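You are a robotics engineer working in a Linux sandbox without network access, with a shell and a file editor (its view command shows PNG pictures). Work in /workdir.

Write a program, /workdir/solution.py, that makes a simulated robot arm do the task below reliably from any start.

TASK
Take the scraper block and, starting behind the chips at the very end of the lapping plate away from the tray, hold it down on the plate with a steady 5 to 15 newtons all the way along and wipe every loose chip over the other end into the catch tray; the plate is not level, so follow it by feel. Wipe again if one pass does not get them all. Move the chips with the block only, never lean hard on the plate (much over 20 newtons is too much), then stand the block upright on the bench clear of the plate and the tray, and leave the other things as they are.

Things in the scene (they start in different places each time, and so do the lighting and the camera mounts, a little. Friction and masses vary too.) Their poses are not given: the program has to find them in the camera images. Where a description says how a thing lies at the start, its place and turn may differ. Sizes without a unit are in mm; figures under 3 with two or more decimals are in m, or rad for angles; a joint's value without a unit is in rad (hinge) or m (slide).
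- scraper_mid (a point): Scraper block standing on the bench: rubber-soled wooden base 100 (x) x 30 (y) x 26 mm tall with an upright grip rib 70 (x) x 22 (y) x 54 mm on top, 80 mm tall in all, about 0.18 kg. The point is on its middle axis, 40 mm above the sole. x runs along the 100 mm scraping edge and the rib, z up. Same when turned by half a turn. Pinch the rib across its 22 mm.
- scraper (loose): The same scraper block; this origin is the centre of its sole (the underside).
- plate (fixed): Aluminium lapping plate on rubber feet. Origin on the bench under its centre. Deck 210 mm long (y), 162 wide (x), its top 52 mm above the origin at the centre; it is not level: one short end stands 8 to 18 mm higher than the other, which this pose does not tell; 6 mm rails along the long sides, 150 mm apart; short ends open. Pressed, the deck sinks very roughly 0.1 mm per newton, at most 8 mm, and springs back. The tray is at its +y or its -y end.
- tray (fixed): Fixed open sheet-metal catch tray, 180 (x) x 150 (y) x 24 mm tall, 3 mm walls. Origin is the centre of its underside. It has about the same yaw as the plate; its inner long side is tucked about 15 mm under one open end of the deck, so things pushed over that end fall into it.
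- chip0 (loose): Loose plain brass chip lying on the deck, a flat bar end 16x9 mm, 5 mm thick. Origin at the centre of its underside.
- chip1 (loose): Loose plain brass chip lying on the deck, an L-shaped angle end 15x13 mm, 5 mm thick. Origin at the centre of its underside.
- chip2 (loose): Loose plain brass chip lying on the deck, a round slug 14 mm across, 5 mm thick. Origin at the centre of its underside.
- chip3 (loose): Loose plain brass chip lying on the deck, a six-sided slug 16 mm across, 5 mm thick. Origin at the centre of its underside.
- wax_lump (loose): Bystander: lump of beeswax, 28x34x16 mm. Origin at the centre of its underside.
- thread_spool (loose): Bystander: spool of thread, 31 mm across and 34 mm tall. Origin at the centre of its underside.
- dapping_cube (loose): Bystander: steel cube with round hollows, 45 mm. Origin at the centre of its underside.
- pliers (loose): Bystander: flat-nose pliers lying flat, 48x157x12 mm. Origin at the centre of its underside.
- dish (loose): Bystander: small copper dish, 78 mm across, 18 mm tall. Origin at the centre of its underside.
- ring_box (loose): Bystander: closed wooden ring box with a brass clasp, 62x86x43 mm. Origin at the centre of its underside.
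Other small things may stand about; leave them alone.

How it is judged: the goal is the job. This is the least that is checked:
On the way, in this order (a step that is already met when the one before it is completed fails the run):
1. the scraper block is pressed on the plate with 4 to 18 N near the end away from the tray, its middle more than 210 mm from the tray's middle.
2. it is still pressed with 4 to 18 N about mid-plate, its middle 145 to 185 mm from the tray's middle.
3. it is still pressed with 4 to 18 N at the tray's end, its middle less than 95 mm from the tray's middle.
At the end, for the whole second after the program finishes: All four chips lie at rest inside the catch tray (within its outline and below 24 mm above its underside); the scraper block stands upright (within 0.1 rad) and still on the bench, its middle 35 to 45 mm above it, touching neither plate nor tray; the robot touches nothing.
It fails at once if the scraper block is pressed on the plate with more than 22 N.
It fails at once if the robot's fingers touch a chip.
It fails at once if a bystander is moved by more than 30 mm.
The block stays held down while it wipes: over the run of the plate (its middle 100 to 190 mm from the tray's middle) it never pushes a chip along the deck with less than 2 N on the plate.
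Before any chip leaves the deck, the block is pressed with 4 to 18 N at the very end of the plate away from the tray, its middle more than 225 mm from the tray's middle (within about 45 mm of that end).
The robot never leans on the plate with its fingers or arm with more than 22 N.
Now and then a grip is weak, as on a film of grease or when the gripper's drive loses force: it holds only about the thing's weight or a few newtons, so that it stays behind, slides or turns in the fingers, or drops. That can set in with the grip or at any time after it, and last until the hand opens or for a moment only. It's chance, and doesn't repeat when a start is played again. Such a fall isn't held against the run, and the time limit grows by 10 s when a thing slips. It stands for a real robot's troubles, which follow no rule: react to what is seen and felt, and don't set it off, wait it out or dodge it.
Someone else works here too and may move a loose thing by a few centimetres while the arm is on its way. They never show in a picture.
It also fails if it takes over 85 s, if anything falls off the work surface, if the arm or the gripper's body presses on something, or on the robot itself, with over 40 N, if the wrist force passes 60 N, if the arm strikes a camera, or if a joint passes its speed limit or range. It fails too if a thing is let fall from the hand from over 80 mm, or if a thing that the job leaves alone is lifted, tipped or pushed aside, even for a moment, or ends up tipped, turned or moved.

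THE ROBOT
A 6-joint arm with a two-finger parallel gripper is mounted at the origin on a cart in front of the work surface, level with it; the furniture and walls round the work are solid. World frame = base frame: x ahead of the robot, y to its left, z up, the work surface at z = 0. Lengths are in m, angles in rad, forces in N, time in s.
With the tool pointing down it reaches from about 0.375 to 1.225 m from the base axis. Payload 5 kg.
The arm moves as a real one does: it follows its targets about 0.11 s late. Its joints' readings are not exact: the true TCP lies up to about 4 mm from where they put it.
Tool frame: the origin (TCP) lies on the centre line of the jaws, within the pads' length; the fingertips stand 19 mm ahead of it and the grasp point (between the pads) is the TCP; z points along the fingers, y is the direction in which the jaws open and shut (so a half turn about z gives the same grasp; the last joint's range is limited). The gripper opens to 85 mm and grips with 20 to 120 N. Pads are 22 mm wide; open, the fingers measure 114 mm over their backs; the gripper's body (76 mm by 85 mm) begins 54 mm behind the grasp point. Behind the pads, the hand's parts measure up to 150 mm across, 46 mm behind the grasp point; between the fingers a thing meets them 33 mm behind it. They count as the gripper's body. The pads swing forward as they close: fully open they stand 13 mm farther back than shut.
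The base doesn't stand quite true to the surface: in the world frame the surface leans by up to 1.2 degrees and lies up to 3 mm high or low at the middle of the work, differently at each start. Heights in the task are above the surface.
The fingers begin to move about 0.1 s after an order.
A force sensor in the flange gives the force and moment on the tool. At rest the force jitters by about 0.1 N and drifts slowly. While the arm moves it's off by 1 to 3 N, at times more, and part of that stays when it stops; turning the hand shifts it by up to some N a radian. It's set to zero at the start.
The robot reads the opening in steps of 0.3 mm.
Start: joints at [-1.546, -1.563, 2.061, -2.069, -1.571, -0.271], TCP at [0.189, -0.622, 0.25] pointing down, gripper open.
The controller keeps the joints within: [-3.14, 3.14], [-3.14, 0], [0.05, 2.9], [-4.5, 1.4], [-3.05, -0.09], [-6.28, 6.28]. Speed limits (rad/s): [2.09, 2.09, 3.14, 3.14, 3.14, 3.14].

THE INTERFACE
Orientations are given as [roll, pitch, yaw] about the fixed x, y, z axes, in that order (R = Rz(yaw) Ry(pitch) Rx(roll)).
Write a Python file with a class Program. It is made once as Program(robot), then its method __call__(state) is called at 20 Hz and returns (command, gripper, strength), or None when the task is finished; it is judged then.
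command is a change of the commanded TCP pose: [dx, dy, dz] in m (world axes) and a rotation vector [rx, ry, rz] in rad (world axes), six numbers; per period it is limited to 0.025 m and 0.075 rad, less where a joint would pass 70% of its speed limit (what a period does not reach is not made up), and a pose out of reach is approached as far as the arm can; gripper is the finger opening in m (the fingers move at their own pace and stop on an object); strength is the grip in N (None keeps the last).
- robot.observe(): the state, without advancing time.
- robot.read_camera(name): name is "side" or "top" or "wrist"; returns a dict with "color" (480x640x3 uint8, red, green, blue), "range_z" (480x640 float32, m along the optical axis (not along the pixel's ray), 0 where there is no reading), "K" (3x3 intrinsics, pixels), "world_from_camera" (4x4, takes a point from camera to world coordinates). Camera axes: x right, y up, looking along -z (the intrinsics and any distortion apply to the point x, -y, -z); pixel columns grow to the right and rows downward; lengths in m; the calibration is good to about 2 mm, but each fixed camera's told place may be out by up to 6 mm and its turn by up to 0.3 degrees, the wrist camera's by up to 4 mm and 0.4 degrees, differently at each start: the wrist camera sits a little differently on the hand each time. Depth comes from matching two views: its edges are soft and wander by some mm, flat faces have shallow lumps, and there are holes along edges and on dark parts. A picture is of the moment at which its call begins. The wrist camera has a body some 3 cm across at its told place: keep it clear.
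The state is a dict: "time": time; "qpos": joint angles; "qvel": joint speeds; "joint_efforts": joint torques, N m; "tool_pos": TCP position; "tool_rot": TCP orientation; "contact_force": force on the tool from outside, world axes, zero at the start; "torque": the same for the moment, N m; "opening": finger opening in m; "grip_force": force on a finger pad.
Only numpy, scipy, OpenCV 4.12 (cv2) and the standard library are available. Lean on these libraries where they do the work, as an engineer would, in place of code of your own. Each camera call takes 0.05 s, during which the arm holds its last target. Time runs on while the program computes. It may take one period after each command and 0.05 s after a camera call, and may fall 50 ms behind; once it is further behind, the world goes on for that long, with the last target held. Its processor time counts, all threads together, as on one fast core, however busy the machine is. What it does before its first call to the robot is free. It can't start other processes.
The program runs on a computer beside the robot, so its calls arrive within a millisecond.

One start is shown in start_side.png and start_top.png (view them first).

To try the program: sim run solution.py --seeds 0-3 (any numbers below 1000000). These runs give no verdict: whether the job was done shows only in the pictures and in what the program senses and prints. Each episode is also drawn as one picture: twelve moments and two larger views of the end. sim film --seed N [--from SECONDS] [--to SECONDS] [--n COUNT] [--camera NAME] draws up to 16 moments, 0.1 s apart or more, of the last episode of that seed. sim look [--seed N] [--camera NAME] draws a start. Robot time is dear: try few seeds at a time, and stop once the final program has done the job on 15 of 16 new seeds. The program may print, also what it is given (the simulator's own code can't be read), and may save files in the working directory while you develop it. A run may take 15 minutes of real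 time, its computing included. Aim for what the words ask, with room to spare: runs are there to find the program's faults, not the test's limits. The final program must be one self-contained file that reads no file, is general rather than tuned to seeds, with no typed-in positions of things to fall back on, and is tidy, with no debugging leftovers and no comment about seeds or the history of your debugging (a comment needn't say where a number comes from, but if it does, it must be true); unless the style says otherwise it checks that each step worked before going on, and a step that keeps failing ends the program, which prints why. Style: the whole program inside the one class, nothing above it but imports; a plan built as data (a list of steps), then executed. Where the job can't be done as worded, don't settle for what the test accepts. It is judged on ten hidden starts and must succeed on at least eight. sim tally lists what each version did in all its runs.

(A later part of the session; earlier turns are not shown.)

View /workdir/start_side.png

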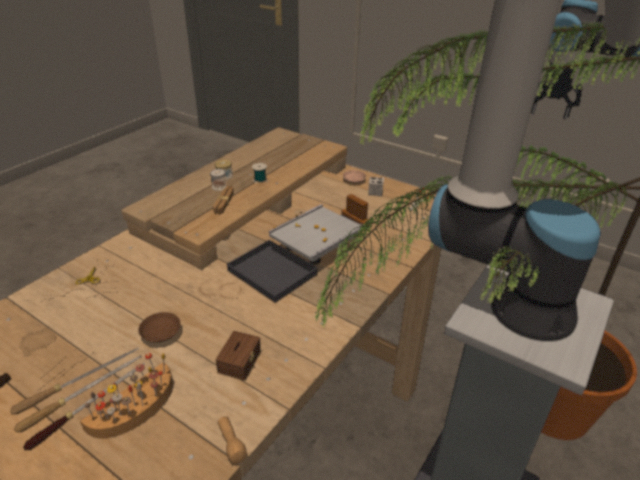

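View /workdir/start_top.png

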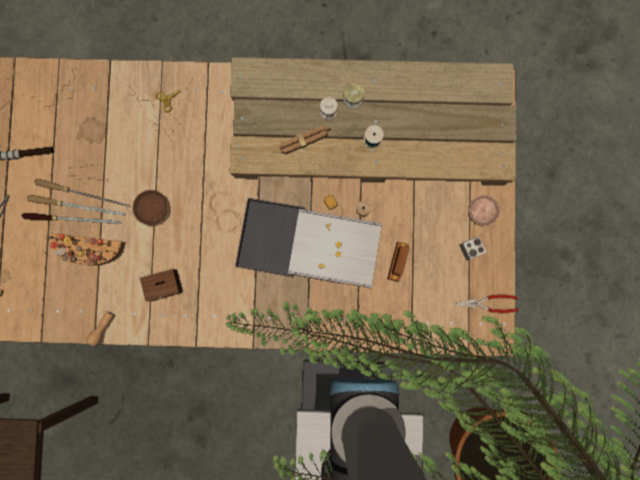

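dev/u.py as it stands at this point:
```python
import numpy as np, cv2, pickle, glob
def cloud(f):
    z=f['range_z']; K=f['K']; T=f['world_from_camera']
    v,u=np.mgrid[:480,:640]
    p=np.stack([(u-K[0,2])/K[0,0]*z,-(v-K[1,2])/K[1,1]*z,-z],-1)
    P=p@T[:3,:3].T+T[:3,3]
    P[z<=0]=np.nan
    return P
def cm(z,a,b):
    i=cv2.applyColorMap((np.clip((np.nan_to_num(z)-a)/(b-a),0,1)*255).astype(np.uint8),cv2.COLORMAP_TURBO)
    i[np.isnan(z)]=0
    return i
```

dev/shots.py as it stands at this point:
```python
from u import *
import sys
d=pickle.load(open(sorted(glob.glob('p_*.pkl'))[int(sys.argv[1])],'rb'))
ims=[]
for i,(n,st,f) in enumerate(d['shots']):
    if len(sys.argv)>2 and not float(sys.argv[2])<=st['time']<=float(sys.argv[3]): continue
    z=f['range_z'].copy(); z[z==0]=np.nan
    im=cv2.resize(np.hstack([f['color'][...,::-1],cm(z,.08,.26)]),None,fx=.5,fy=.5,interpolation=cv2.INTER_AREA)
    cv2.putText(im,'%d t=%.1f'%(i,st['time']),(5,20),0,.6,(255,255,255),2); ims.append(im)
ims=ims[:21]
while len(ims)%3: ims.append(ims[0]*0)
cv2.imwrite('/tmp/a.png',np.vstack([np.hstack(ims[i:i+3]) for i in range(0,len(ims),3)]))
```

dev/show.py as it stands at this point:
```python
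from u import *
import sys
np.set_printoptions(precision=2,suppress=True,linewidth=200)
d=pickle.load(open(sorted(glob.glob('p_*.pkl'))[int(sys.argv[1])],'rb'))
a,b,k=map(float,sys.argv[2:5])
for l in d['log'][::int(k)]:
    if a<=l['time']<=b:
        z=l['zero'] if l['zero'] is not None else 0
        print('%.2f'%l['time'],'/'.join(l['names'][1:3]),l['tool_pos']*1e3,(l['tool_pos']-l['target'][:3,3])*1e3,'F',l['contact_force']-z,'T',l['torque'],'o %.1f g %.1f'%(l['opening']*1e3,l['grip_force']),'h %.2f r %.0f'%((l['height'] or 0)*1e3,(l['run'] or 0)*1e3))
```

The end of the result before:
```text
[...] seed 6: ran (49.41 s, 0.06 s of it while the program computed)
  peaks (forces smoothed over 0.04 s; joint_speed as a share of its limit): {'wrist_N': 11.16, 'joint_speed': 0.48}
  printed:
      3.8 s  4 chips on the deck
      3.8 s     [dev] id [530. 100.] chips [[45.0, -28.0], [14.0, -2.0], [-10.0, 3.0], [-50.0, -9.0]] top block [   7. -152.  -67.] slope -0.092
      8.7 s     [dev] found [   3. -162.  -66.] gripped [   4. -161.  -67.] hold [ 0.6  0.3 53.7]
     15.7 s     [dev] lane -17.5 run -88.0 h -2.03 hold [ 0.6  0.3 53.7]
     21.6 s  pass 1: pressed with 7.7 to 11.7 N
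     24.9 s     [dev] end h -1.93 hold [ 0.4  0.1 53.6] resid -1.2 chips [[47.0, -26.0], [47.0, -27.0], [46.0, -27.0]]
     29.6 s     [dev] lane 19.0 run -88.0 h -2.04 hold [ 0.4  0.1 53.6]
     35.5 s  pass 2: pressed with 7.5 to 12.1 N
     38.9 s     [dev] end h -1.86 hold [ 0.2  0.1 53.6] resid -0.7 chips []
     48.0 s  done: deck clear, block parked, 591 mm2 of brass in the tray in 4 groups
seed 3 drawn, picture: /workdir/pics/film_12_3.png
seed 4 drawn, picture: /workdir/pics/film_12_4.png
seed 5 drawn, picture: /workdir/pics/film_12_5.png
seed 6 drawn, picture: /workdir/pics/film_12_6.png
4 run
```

```bash
cd /workdir/dev; ls; sed -i "s|sorted(glob.glob('p_\*.pkl'))\[int(sys.argv\[1\])\]|'p_%s.pkl'%sys.argv[1]|" show.py shots.py; S="s/\[[^]]*\] \[[^]]*\]//"; python3 show.py 529_98 13.5 21 2 | sed "$S"; python3 show.py 513_85 7.5 9.2 1 | sed "$S";  python3 show.py 513_85 41 44.5 2 | sed "$S"; python3 -c "
from u import *
im=[pickle.load(open(f,'rb'))['shots'][-1][2]['color'][...,::-1] for f in sorted(glob.glob('p_*.pkl'))]
cv2.imwrite('/tmp/a.png',np.vstack([np.hstack(im[:2]),np.hstack(im[2:])]))"
```

View /tmp/a.png

View /workdir/pics/film_12_3.png

```text
go.sh
logged.py
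old
p_513_85.pkl
p_529_98.pkl
p_530_100.pkl
p_565_129.pkl
probe.py
shots.py
show.py
t1.py
t2.py
tail.py
u.py
13.55 touch_down/touch_down  F [-0.2   0.02  0.09] T [-0.24 -0.12  0.04] o 20.9 g 107.4 h 1.60 r -88
13.65 touch_down/touch_down  F [-0.18  0.21  0.13] T [-0.24 -0.11  0.03] o 20.9 g 107.4 h 1.20 r -88
13.75 touch_down/touch_down  F [-0.11 -0.21 -0.01] T [-0.23 -0.12  0.04] o 20.9 g 107.4 h 0.80 r -88
13.85 touch_down/touch_down  F [-0.12  0.19  0.02] T [-0.23 -0.12  0.03] o 20.9 g 107.4 h 0.40 r -88
13.95 touch_down/touch_down  F [-0.25  0.39  0.22] T [-0.23 -0.12  0.03] o 20.9 g 107.4 h 0.00 r -88
14.05 touch_down/touch_down  F [-0.    0.1   0.14] T [-0.24 -0.11  0.04] o 20.9 g 107.4 h -0.40 r -88
14.15 touch_down/touch_down  F [-0.01  0.15  0.34] T [-0.24 -0.12  0.04] o 20.9 g 107.4 h -0.80 r -88
14.25 touch_down/touch_down  F [ 0.13  0.07 -0.01] T [-0.23 -0.12  0.04] o 20.9 g 107.4 h -1.20 r -88
14.35 touch_down/touch_down  F [-2.23  0.22  4.31] T [-0.12  0.41  0.09] o 20.9 g 107.5 h -1.49 r -88
14.45 wipe/press  F [-8.31  0.14 13.81] T [0.14 1.99 0.25] o 20.9 g 108.7 h -1.44 r -88
14.55 wipe/press  F [-6.32 -1.89 11.31] T [-0.7   1.51  0.14] o 20.9 g 108.7 h -1.35 r -86
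14.65 wipe/build_pressure  F [-1.45 -2.62  5.02] T [-0.98  0.12  0.03] o 20.9 g 107.8 h -1.46 r -86
14.75 wipe/build_pressure  F [-1.35 -3.36  5.64] T [-1.11  0.16  0.03] o 20.9 g 107.8 h -1.61 r -86
14.85 wipe/press  F [-3.56 -4.9   8.99] T [-1.34  0.71  0.07] o 20.9 g 108.2 h -1.66 r -86
14.95 wipe/press  F [-4.49 -4.79 10.68] T [-1.44  0.98  0.1 ] o 20.9 g 108.5 h -1.64 r -85
15.05 wipe/press  F [-2.25 -5.79  7.86] T [-1.58  0.44  0.06] o 20.9 g 108.2 h -1.67 r -83
15.15 wipe/press  F [-1.82 -5.45  7.25] T [-1.59  0.25  0.04] o 20.9 g 108.2 h -1.74 r -82
15.25 wipe/press  F [-1.63 -5.9   8.11] T [-1.71  0.28  0.05] o 20.9 g 108.2 h -1.79 r -79
15.35 wipe/press  F [-1.62 -7.08  8.4 ] T [-1.79  0.3   0.04] o 20.9 g 108.2 h -1.83 r -76
15.45 wipe/press  F [-2.07 -5.96  9.79] T [-1.85  0.31  0.05] o 20.9 g 108.3 h -1.84 r -72
15.55 wipe/press  F [-1.91 -6.71  8.71] T [-1.85  0.28  0.04] o 20.9 g 108.3 h -1.87 r -69
15.65 wipe/press  F [-1.72 -6.1   8.89] T [-1.85  0.29  0.05] o 20.9 g 108.3 h -1.88 r -65
15.75 wipe/press  F [-2.54 -6.07  9.1 ] T [-1.84  0.29  0.04] o 20.9 g 108.3 h -1.89 r -62
15.85 wipe/press  F [-2.03 -6.6   9.42] T [-1.86  0.3   0.05] o 20.9 g 108.3 h -1.91 r -58
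15.95 wipe/press  F [-1.77 -6.67  8.  ] T [-1.85  0.28  0.05] o 20.9 g 108.3 h -1.94 r -55
16.05 wipe/press  F [-2.75 -6.69  8.35] T [-1.86  0.3   0.04] o 20.9 g 108.3 h -1.97 r -51
16.15 wipe/press  F [-2.47 -6.65  9.68] T [-1.9   0.34  0.04] o 20.9 g 108.3 h -1.98 r -48
16.25 wipe/press  F [-2.96 -6.73  8.9 ] T [-1.89  0.31  0.05] o 20.9 g 108.3 h -2.00 r -44
16.35 wipe/press  F [-2.37 -6.78  8.64] T [-1.9   0.31  0.04] o 20.9 g 108.3 h -2.03 r -41
16.45 wipe/press  F [-1.85 -6.15  9.31] T [-1.9   0.31  0.05] o 20.9 g 108.3 h -2.03 r -37
16.55 wipe/press  F [-1.9  -7.28  8.93] T [-1.87  0.29  0.04] o 20.9 g 108.3 h -2.05 r -34
16.65 wipe/press  F [-1.08 -6.37  8.46] T [-1.85  0.3   0.04] o 20.9 g 108.3 h -2.08 r -30
16.75 wipe/press  F [-1.86 -6.63  8.92] T [-1.87  0.31  0.05] o 20.9 g 108.3 h -2.10 r -27
16.85 wipe/press  F [-2.02 -6.28  9.11] T [-1.87  0.3   0.05] o 20.9 g 108.3 h -2.11 r -23
16.95 wipe/press  F [-1.91 -5.91  9.19] T [-1.86  0.31  0.05] o 20.9 g 108.3 h -2.12 r -20
17.05 wipe/press  F [-1.01 -5.71  9.17] T [-1.84  0.3   0.05] o 20.9 g 108.3 h -2.14 r -16
17.15 wipe/press  F [-1.88 -6.08  8.63] T [-1.84  0.29  0.05] o 20.9 g 108.2 h -2.17 r -13
17.25 wipe/press  F [-1.24 -6.89  8.71] T [-1.86  0.3   0.06] o 20.9 g 108.2 h -2.19 r -9
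17.35 wipe/press  F [-1.59 -5.78  9.18] T [-1.85  0.3   0.04] o 20.9 g 108.2 h -2.21 r -6
17.45 wipe/press  F [-1.59 -6.22  7.93] T [-1.86  0.29  0.05] o 20.9 g 108.2 h -2.25 r -2
17.55 wipe/press  F [-1.63 -5.81  8.39] T [-1.88  0.3   0.05] o 20.9 g 108.2 h -2.28 r 1
17.65 wipe/press  F [-1.46 -6.53  8.67] T [-1.91  0.32  0.05] o 20.9 g 108.2 h -2.31 r 5
17.75 wipe/press  F [-1.04 -6.63  8.96] T [-1.93  0.31  0.05] o 20.9 g 108.2 h -2.34 r 8
17.85 wipe/press  F [-2.06 -6.13  8.98] T [-1.94  0.33  0.05] o 20.9 g 108.2 h -2.35 r 12
17.95 wipe/press  F [-1.42 -5.95  8.65] T [-1.93  0.32  0.06] o 20.9 g 108.2 h -2.39 r 15
18.05 wipe/press  F [-1.78 -6.59  9.42] T [-1.97  0.34  0.05] o 20.9 g 108.2 h -2.42 r 19
18.15 wipe/press  F [-1.31 -6.15  9.08] T [-1.97  0.32  0.05] o 20.9 g 108.2 h -2.43 r 22
18.25 wipe/press  F [-1.86 -6.67  7.75] T [-1.96  0.33  0.05] o 20.9 g 108.2 h -2.48 r 26
18.35 wipe/press  F [-1.56 -7.11  7.82] T [-2.    0.34  0.06] o 20.9 g 108.2 h -2.54 r 29
18.45 wipe/press  F [-2.74 -6.2   9.2 ] T [-2.04  0.36  0.04] o 20.9 g 108.3 h -2.56 r 33
18.55 wipe/press  F [-2.21 -6.73  8.72] T [-2.05  0.36  0.06] o 20.9 g 108.2 h -2.58 r 36
18.65 wipe/press  F [-2.22 -6.39  8.84] T [-2.03  0.36  0.06] o 20.9 g 108.2 h -2.61 r 40
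18.75 wipe/press  F [-1.99 -6.31  8.86] T [-2.01  0.36  0.05] o 20.9 g 108.2 h -2.64 r 43
18.85 wipe/press  F [-1.8  -6.14  7.94] T [-2.    0.33  0.05] o 20.9 g 108.2 h -2.68 r 47
18.95 wipe/press  F [-1.62 -6.63  8.56] T [-2.01  0.34  0.06] o 20.9 g 108.2 h -2.71 r 50
19.05 wipe/press  F [-1.62 -6.38  8.26] T [-1.99  0.34  0.05] o 20.9 g 108.2 h -2.74 r 54
19.15 wipe/press  F [-1.4  -5.97  8.43] T [-1.97  0.33  0.05] o 20.9 g 108.2 h -2.77 r 57
19.25 wipe/press  F [-2.01 -5.81  8.24] T [-1.96  0.34  0.05] o 20.9 g 108.2 h -2.81 r 61
19.35 wipe/press  F [-1.73 -5.55  8.84] T [-1.97  0.33  0.05] o 20.9 g 108.2 h -2.85 r 64
19.45 wipe/press  F [-2.74 -5.54  7.86] T [-1.96  0.34  0.05] o 20.9 g 108.2 h -2.89 r 68
19.55 wipe/press  F [-1.75 -5.55  7.86] T [-1.94  0.33  0.04] o 20.9 g 108.2 h -2.94 r 71
19.65 wipe/press  F [-1.62 -5.7   8.1 ] T [-1.95  0.33  0.05] o 20.9 g 108.2 h -2.98 r 75
19.75 wipe/press  F [-2.13 -5.85  7.91] T [-1.96  0.34  0.05] o 20.9 g 108.2 h -3.03 r 78
19.85 wipe/press  F [-2.04 -6.7   7.81] T [-1.95  0.33  0.05] o 20.9 g 108.2 h -3.08 r 82
19.95 wipe/press  F [-1.78 -5.61  7.68] T [-1.94  0.34  0.05] o 20.9 g 108.2 h -3.12 r 85
20.05 wipe/press  F [-1.05 -6.23  7.93] T [-1.95  0.32  0.05] o 20.9 g 108.2 h -3.17 r 89
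20.15 wipe/press  F [-1.65 -5.44  8.74] T [-1.94  0.34  0.05] o 20.9 g 108.2 h -3.21 r 91
20.25 wipe/press  F [-1.54 -5.39  8.29] T [-1.84  0.26  0.05] o 20.7 g 109.8 h -3.24 r 93
20.35 wipe/press  F [-1.84 -5.63  8.34] T [-1.86  0.29  0.05] o 20.7 g 111.1 h -3.28 r 94
20.45 wipe/press  F [-1.33 -5.39  8.45] T [-1.89  0.3   0.05] o 20.7 g 111.1 h -3.32 r 95
20.55 wipe/press  F [-1.69 -6.22  8.52] T [-1.91  0.32  0.05] o 20.7 g 111.1 h -3.35 r 95
20.65 wipe/press  F [-1.79 -5.83  8.62] T [-1.96  0.35  0.04] o 20.7 g 111.1 h -3.38 r 95
20.80 inspect/inspect  F [-1.73 -6.4   8.7 ] T [-2.03  0.35  0.06] o 20.7 g 111.2 h -3.38 r 95
20.95 inspect/inspect  F [-0.96  0.25 -1.59] T [-0.24 -0.1   0.04] o 20.7 g 110.0 h -3.38 r 95
7.50 grip/grip  F [ 1.3  -0.03 -0.13] T [-0.04  0.07 -0.  ] o 41.9 g 0.0 h 0.00 r 0
7.55 grip/grip  F [ 0.62 -0.17 -1.25] T [-0.04  0.08 -0.  ] o 41.9 g 0.0 h 0.00 r 0
7.60 grip/grip  F [-0.09 -0.26  0.03] T [-0.04  0.07 -0.01] o 41.9 g 0.0 h 0.00 r 0
7.65 grip/grip  F [-0.05 -0.33 -0.24] T [-0.03  0.07  0.  ] o 41.9 g 0.0 h 0.00 r 0
7.70 grip/grip  F [ 0.04 -0.26 -0.44] T [-0.04  0.07  0.  ] o 41.9 g 0.0 h 0.00 r 0
7.75 grip/grip  F [ 0.06  0.11 -0.47] T [-0.04  0.08  0.  ] o 41.9 g 0.0 h 0.00 r 0
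7.80 grip/grip  F [-0.07 -0.62 -0.35] T [-0.04  0.08 -0.  ] o 41.9 g 0.0 h 0.00 r 0
7.85 grip/grip  F [ 0.21 -0.09 -0.17] T [-0.03  0.07  0.  ] o 41.9 g 0.0 h 0.00 r 0
7.90 grip/grip  F [-0.21  0.17  0.09] T [-0.04  0.08 -0.01] o 41.9 g 0.0 h 0.00 r 0
7.95 grip/grip  F [-0.21  0.08 -0.1 ] T [-0.03  0.07 -0.  ] o 41.9 g 0.0 h 0.00 r 0
8.00 grip/grip  F [ 0.22  0.21 -0.03] T [-0.04  0.07 -0.  ] o 36.2 g 0.0 h 0.00 r 0
8.05 grip/grip  F [ 0.19 -0.03 -0.14] T [-0.03  0.07 -0.  ] o 28.8 g 0.0 h 0.00 r 0
8.10 grip/grip  F [ 1.59  5.82 -1.48] T [ 1.94 -0.21  0.02] o 21.5 g 37.2 h 0.00 r 0
8.15 grip/grip  F [ 0.32 -0.6   0.14] T [-0.21  0.15  0.01] o 20.9 g 107.3 h 0.00 r 0
8.20 grip/grip  F [ 0.53 -0.29  0.45] T [-0.23  0.09  0.01] o 20.9 g 107.3 h 0.00 r 0
8.25 grip/grip  F [ 0.6  -0.32  0.25] T [-0.23  0.07  0.01] o 20.9 g 107.3 h 0.00 r 0
8.30 grip/grip  F [ 0.35 -0.43  0.61] T [-0.23  0.07  0.01] o 20.9 g 107.3 h 0.00 r 0
8.35 grip/grip  F [ 0.62 -0.49  0.22] T [-0.22  0.07  0.01] o 20.9 g 107.3 h 0.00 r 0
8.40 grip/grip  F [ 0.42 -0.45  0.53] T [-0.22  0.07  0.01] o 20.9 g 107.3 h 0.00 r 0
8.45 grip/grip  F [ 0.32 -0.42  0.27] T [-0.23  0.07  0.01] o 20.9 g 107.3 h 0.00 r 0
8.50 grip/grip  F [ 0.15 -0.65  0.33] T [-0.23  0.08  0.01] o 20.9 g 107.3 h 0.00 r 0
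8.55 lift/carry  F [ 0.31 -0.9   0.31] T [-0.23  0.08  0.01] o 20.9 g 107.3 h 0.00 r 0
8.65 lift/carry  F [ 0.44 -0.67  0.15] T [-0.25  0.05  0.02] o 20.9 g 107.3 h 0.00 r 0
8.70 lift/carry  F [ 0.03  0.02 -2.77] T [-0.04  0.07  0.01] o 20.9 g 107.4 h 0.00 r 0
8.80 lift/carry  F [-0.06  0.29 -3.14] T [-0.05  0.07 -0.01] o 20.9 g 107.4 h 0.00 r 0
8.85 lift/carry  F [-0.13 -0.01 -4.2 ] T [-0.03  0.1  -0.  ] o 20.9 g 107.4 h 0.00 r 0
8.95 lift/carry  F [ 0.62 -0.19 -3.6 ] T [-0.07  0.04  0.  ] o 20.9 g 107.4 h 0.00 r 0
9.00 lift/carry  F [ 1.2  -0.68 -4.87] T [-0.04  0.1  -0.  ] o 20.9 g 107.4 h 0.00 r 0
9.10 lift/carry  F [ 1.71  0.22 -3.43] T [-0.09  0.03 -0.01] o 20.9 g 107.4 h 0.00 r 0
9.15 lift/carry  F [ 0.9  -0.26 -3.96] T [-0.03  0.12 -0.01] o 20.9 g 107.4 h 0.00 r 0
41.00 park/stand_block  F [-0.01  0.26  0.5 ] T [-0.04  0.08 -0.01] o 20.7 g 113.4 h -4.21 r 95
41.10 park/stand_block  F [0.   0.01 0.27] T [-0.04  0.09 -0.01] o 20.7 g 113.4 h -4.21 r 95
41.20 park/stand_block  F [0.08 0.11 0.08] T [-0.04  0.08 -0.  ] o 20.7 g 113.4 h -4.21 r 95
41.30 park/stand_block  F [-0.2  -0.03  0.32] T [-0.04  0.08 -0.  ] o 20.7 g 113.4 h -4.21 r 95
41.40 park/stand_block  F [-0.07  0.2  -0.02] T [-0.03  0.08 -0.  ] o 20.7 g 113.4 h -4.21 r 95
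41.50 park/stand_block  F [ 0.15  0.32 -0.35] T [-0.05  0.09 -0.01] o 20.7 g 113.4 h -4.21 r 95
41.60 park/stand_block  F [ 0.55  0.2  -0.27] T [-0.03  0.08 -0.  ] o 20.7 g 113.4 h -4.21 r 95
41.70 park/stand_block  F [-0.2  -0.32 -0.24] T [-0.04  0.08  0.  ] o 20.7 g 113.4 h -4.21 r 95
41.80 park/stand_block  F [ 0.51 -0.12  0.1 ] T [-0.03  0.08 -0.01] o 20.7 g 113.4 h -4.21 r 95
41.90 park/stand_block  F [ 0.11 -0.4   0.15] T [-0.04  0.08 -0.  ] o 20.7 g 113.4 h -4.21 r 95
42.00 park/stand_block  F [-0.09 -0.36  0.27] T [-0.04  0.08 -0.  ] o 20.7 g 113.4 h -4.21 r 95
42.10 park/stand_block  F [ 0.29 -0.23  0.46] T [-0.05  0.08  0.  ] o 20.7 g 113.4 h -4.21 r 95
42.20 park/stand_block  F [ 0.28 -0.17 -0.27] T [-0.04  0.09 -0.01] o 20.7 g 113.4 h -4.21 r 95
42.30 park/stand_block  F [ 0.2  -0.13 -0.17] T [-0.04  0.08  0.  ] o 20.7 g 113.4 h -4.21 r 95
42.40 park/stand_block  F [-0.12  0.63 -0.03] T [-0.04  0.08 -0.01] o 20.7 g 113.4 h -4.21 r 95
42.50 park/stand_block  F [ 0.03 -0.01 -0.08] T [-0.04  0.08 -0.  ] o 20.7 g 113.4 h -4.21 r 95
42.60 park/stand_block  F [ 0.11 -0.05 -0.36] T [-0.04  0.08  0.  ] o 20.7 g 113.4 h -4.21 r 95
42.70 park/stand_block  F [0.25 0.07 0.34] T [-0.04  0.09 -0.  ] o 20.7 g 113.4 h -4.21 r 95
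42.80 park/let_go  F [-12.54   4.37  24.11] T [1.37 3.42 0.03] o 20.7 g 116.5 h -4.21 r 95
42.95 park/let_go  F [-3.01  1.07  4.97] T [0.26 0.94 0.01] o 20.7 g 114.7 h -4.21 r 95
43.05 park/let_go  F [ 0.13 -0.25  1.88] T [-0.03  0.08 -0.  ] o 34.0 g 0.0 h -4.21 r 95
43.15 park/let_go  F [0.31 0.34 1.5 ] T [-0.04  0.07 -0.01] o 41.9 g 0.0 h -4.21 r 95
43.25 park/let_go  F [0.22 0.09 1.6 ] T [-0.04  0.08  0.  ] o 41.9 g 0.0 h -4.21 r 95
43.35 park/let_go  F [0.16 0.17 1.5 ] T [-0.04  0.08 -0.01] o 41.9 g 0.0 h -4.21 r 95
43.45 park/let_go  F [-0.16 -0.38  0.86] T [-0.04  0.09 -0.01] o 41.9 g 0.0 h -4.21 r 95
43.55 park/let_go  F [ 0.24  0.17 -0.73] T [-0.04  0.09 -0.01] o 41.9 g 0.0 h -4.21 r 95
43.65 park/let_go  F [ 1.26 -1.28  0.27] T [-0.04  0.1   0.  ] o 41.9 g 0.0 h -4.21 r 95
43.75 park/let_go  F [ 0.52 -0.41  1.26] T [-0.04  0.09 -0.  ] o 41.9 g 0.0 h -4.21 r 95
43.85 park/let_go  F [ 0.65 -0.69  1.03] T [-0.03  0.09 -0.  ] o 41.9 g 0.0 h -4.21 r 95
43.95 park/let_go  F [-0.65 -1.85  0.06] T [-0.03  0.08 -0.01] o 41.9 g 0.0 h -4.21 r 95
44.05 park/let_go  F [0.36 0.   0.86] T [-0.03  0.08 -0.  ] o 41.9 g 0.0 h -4.21 r 95
44.15 park/let_go  F [0.69 0.24 2.39] T [-0.03  0.09 -0.  ] o 41.9 g 0.0 h -4.21 r 95
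44.25 park/let_go  F [-0.24 -0.03  2.45] T [-0.02  0.08 -0.  ] o 41.9 g 0.0 h -4.21 r 95
44.35 park/let_go  F [0.74 0.52 1.29] T [-0.03  0.08 -0.  ] o 41.9 g 0.0 h -4.21 r 95
44.45 park/let_go  F [-0.14 -0.33  1.1 ] T [-0.04  0.09 -0.  ] o 41.9 g 0.0 h -4.21 r 95
```

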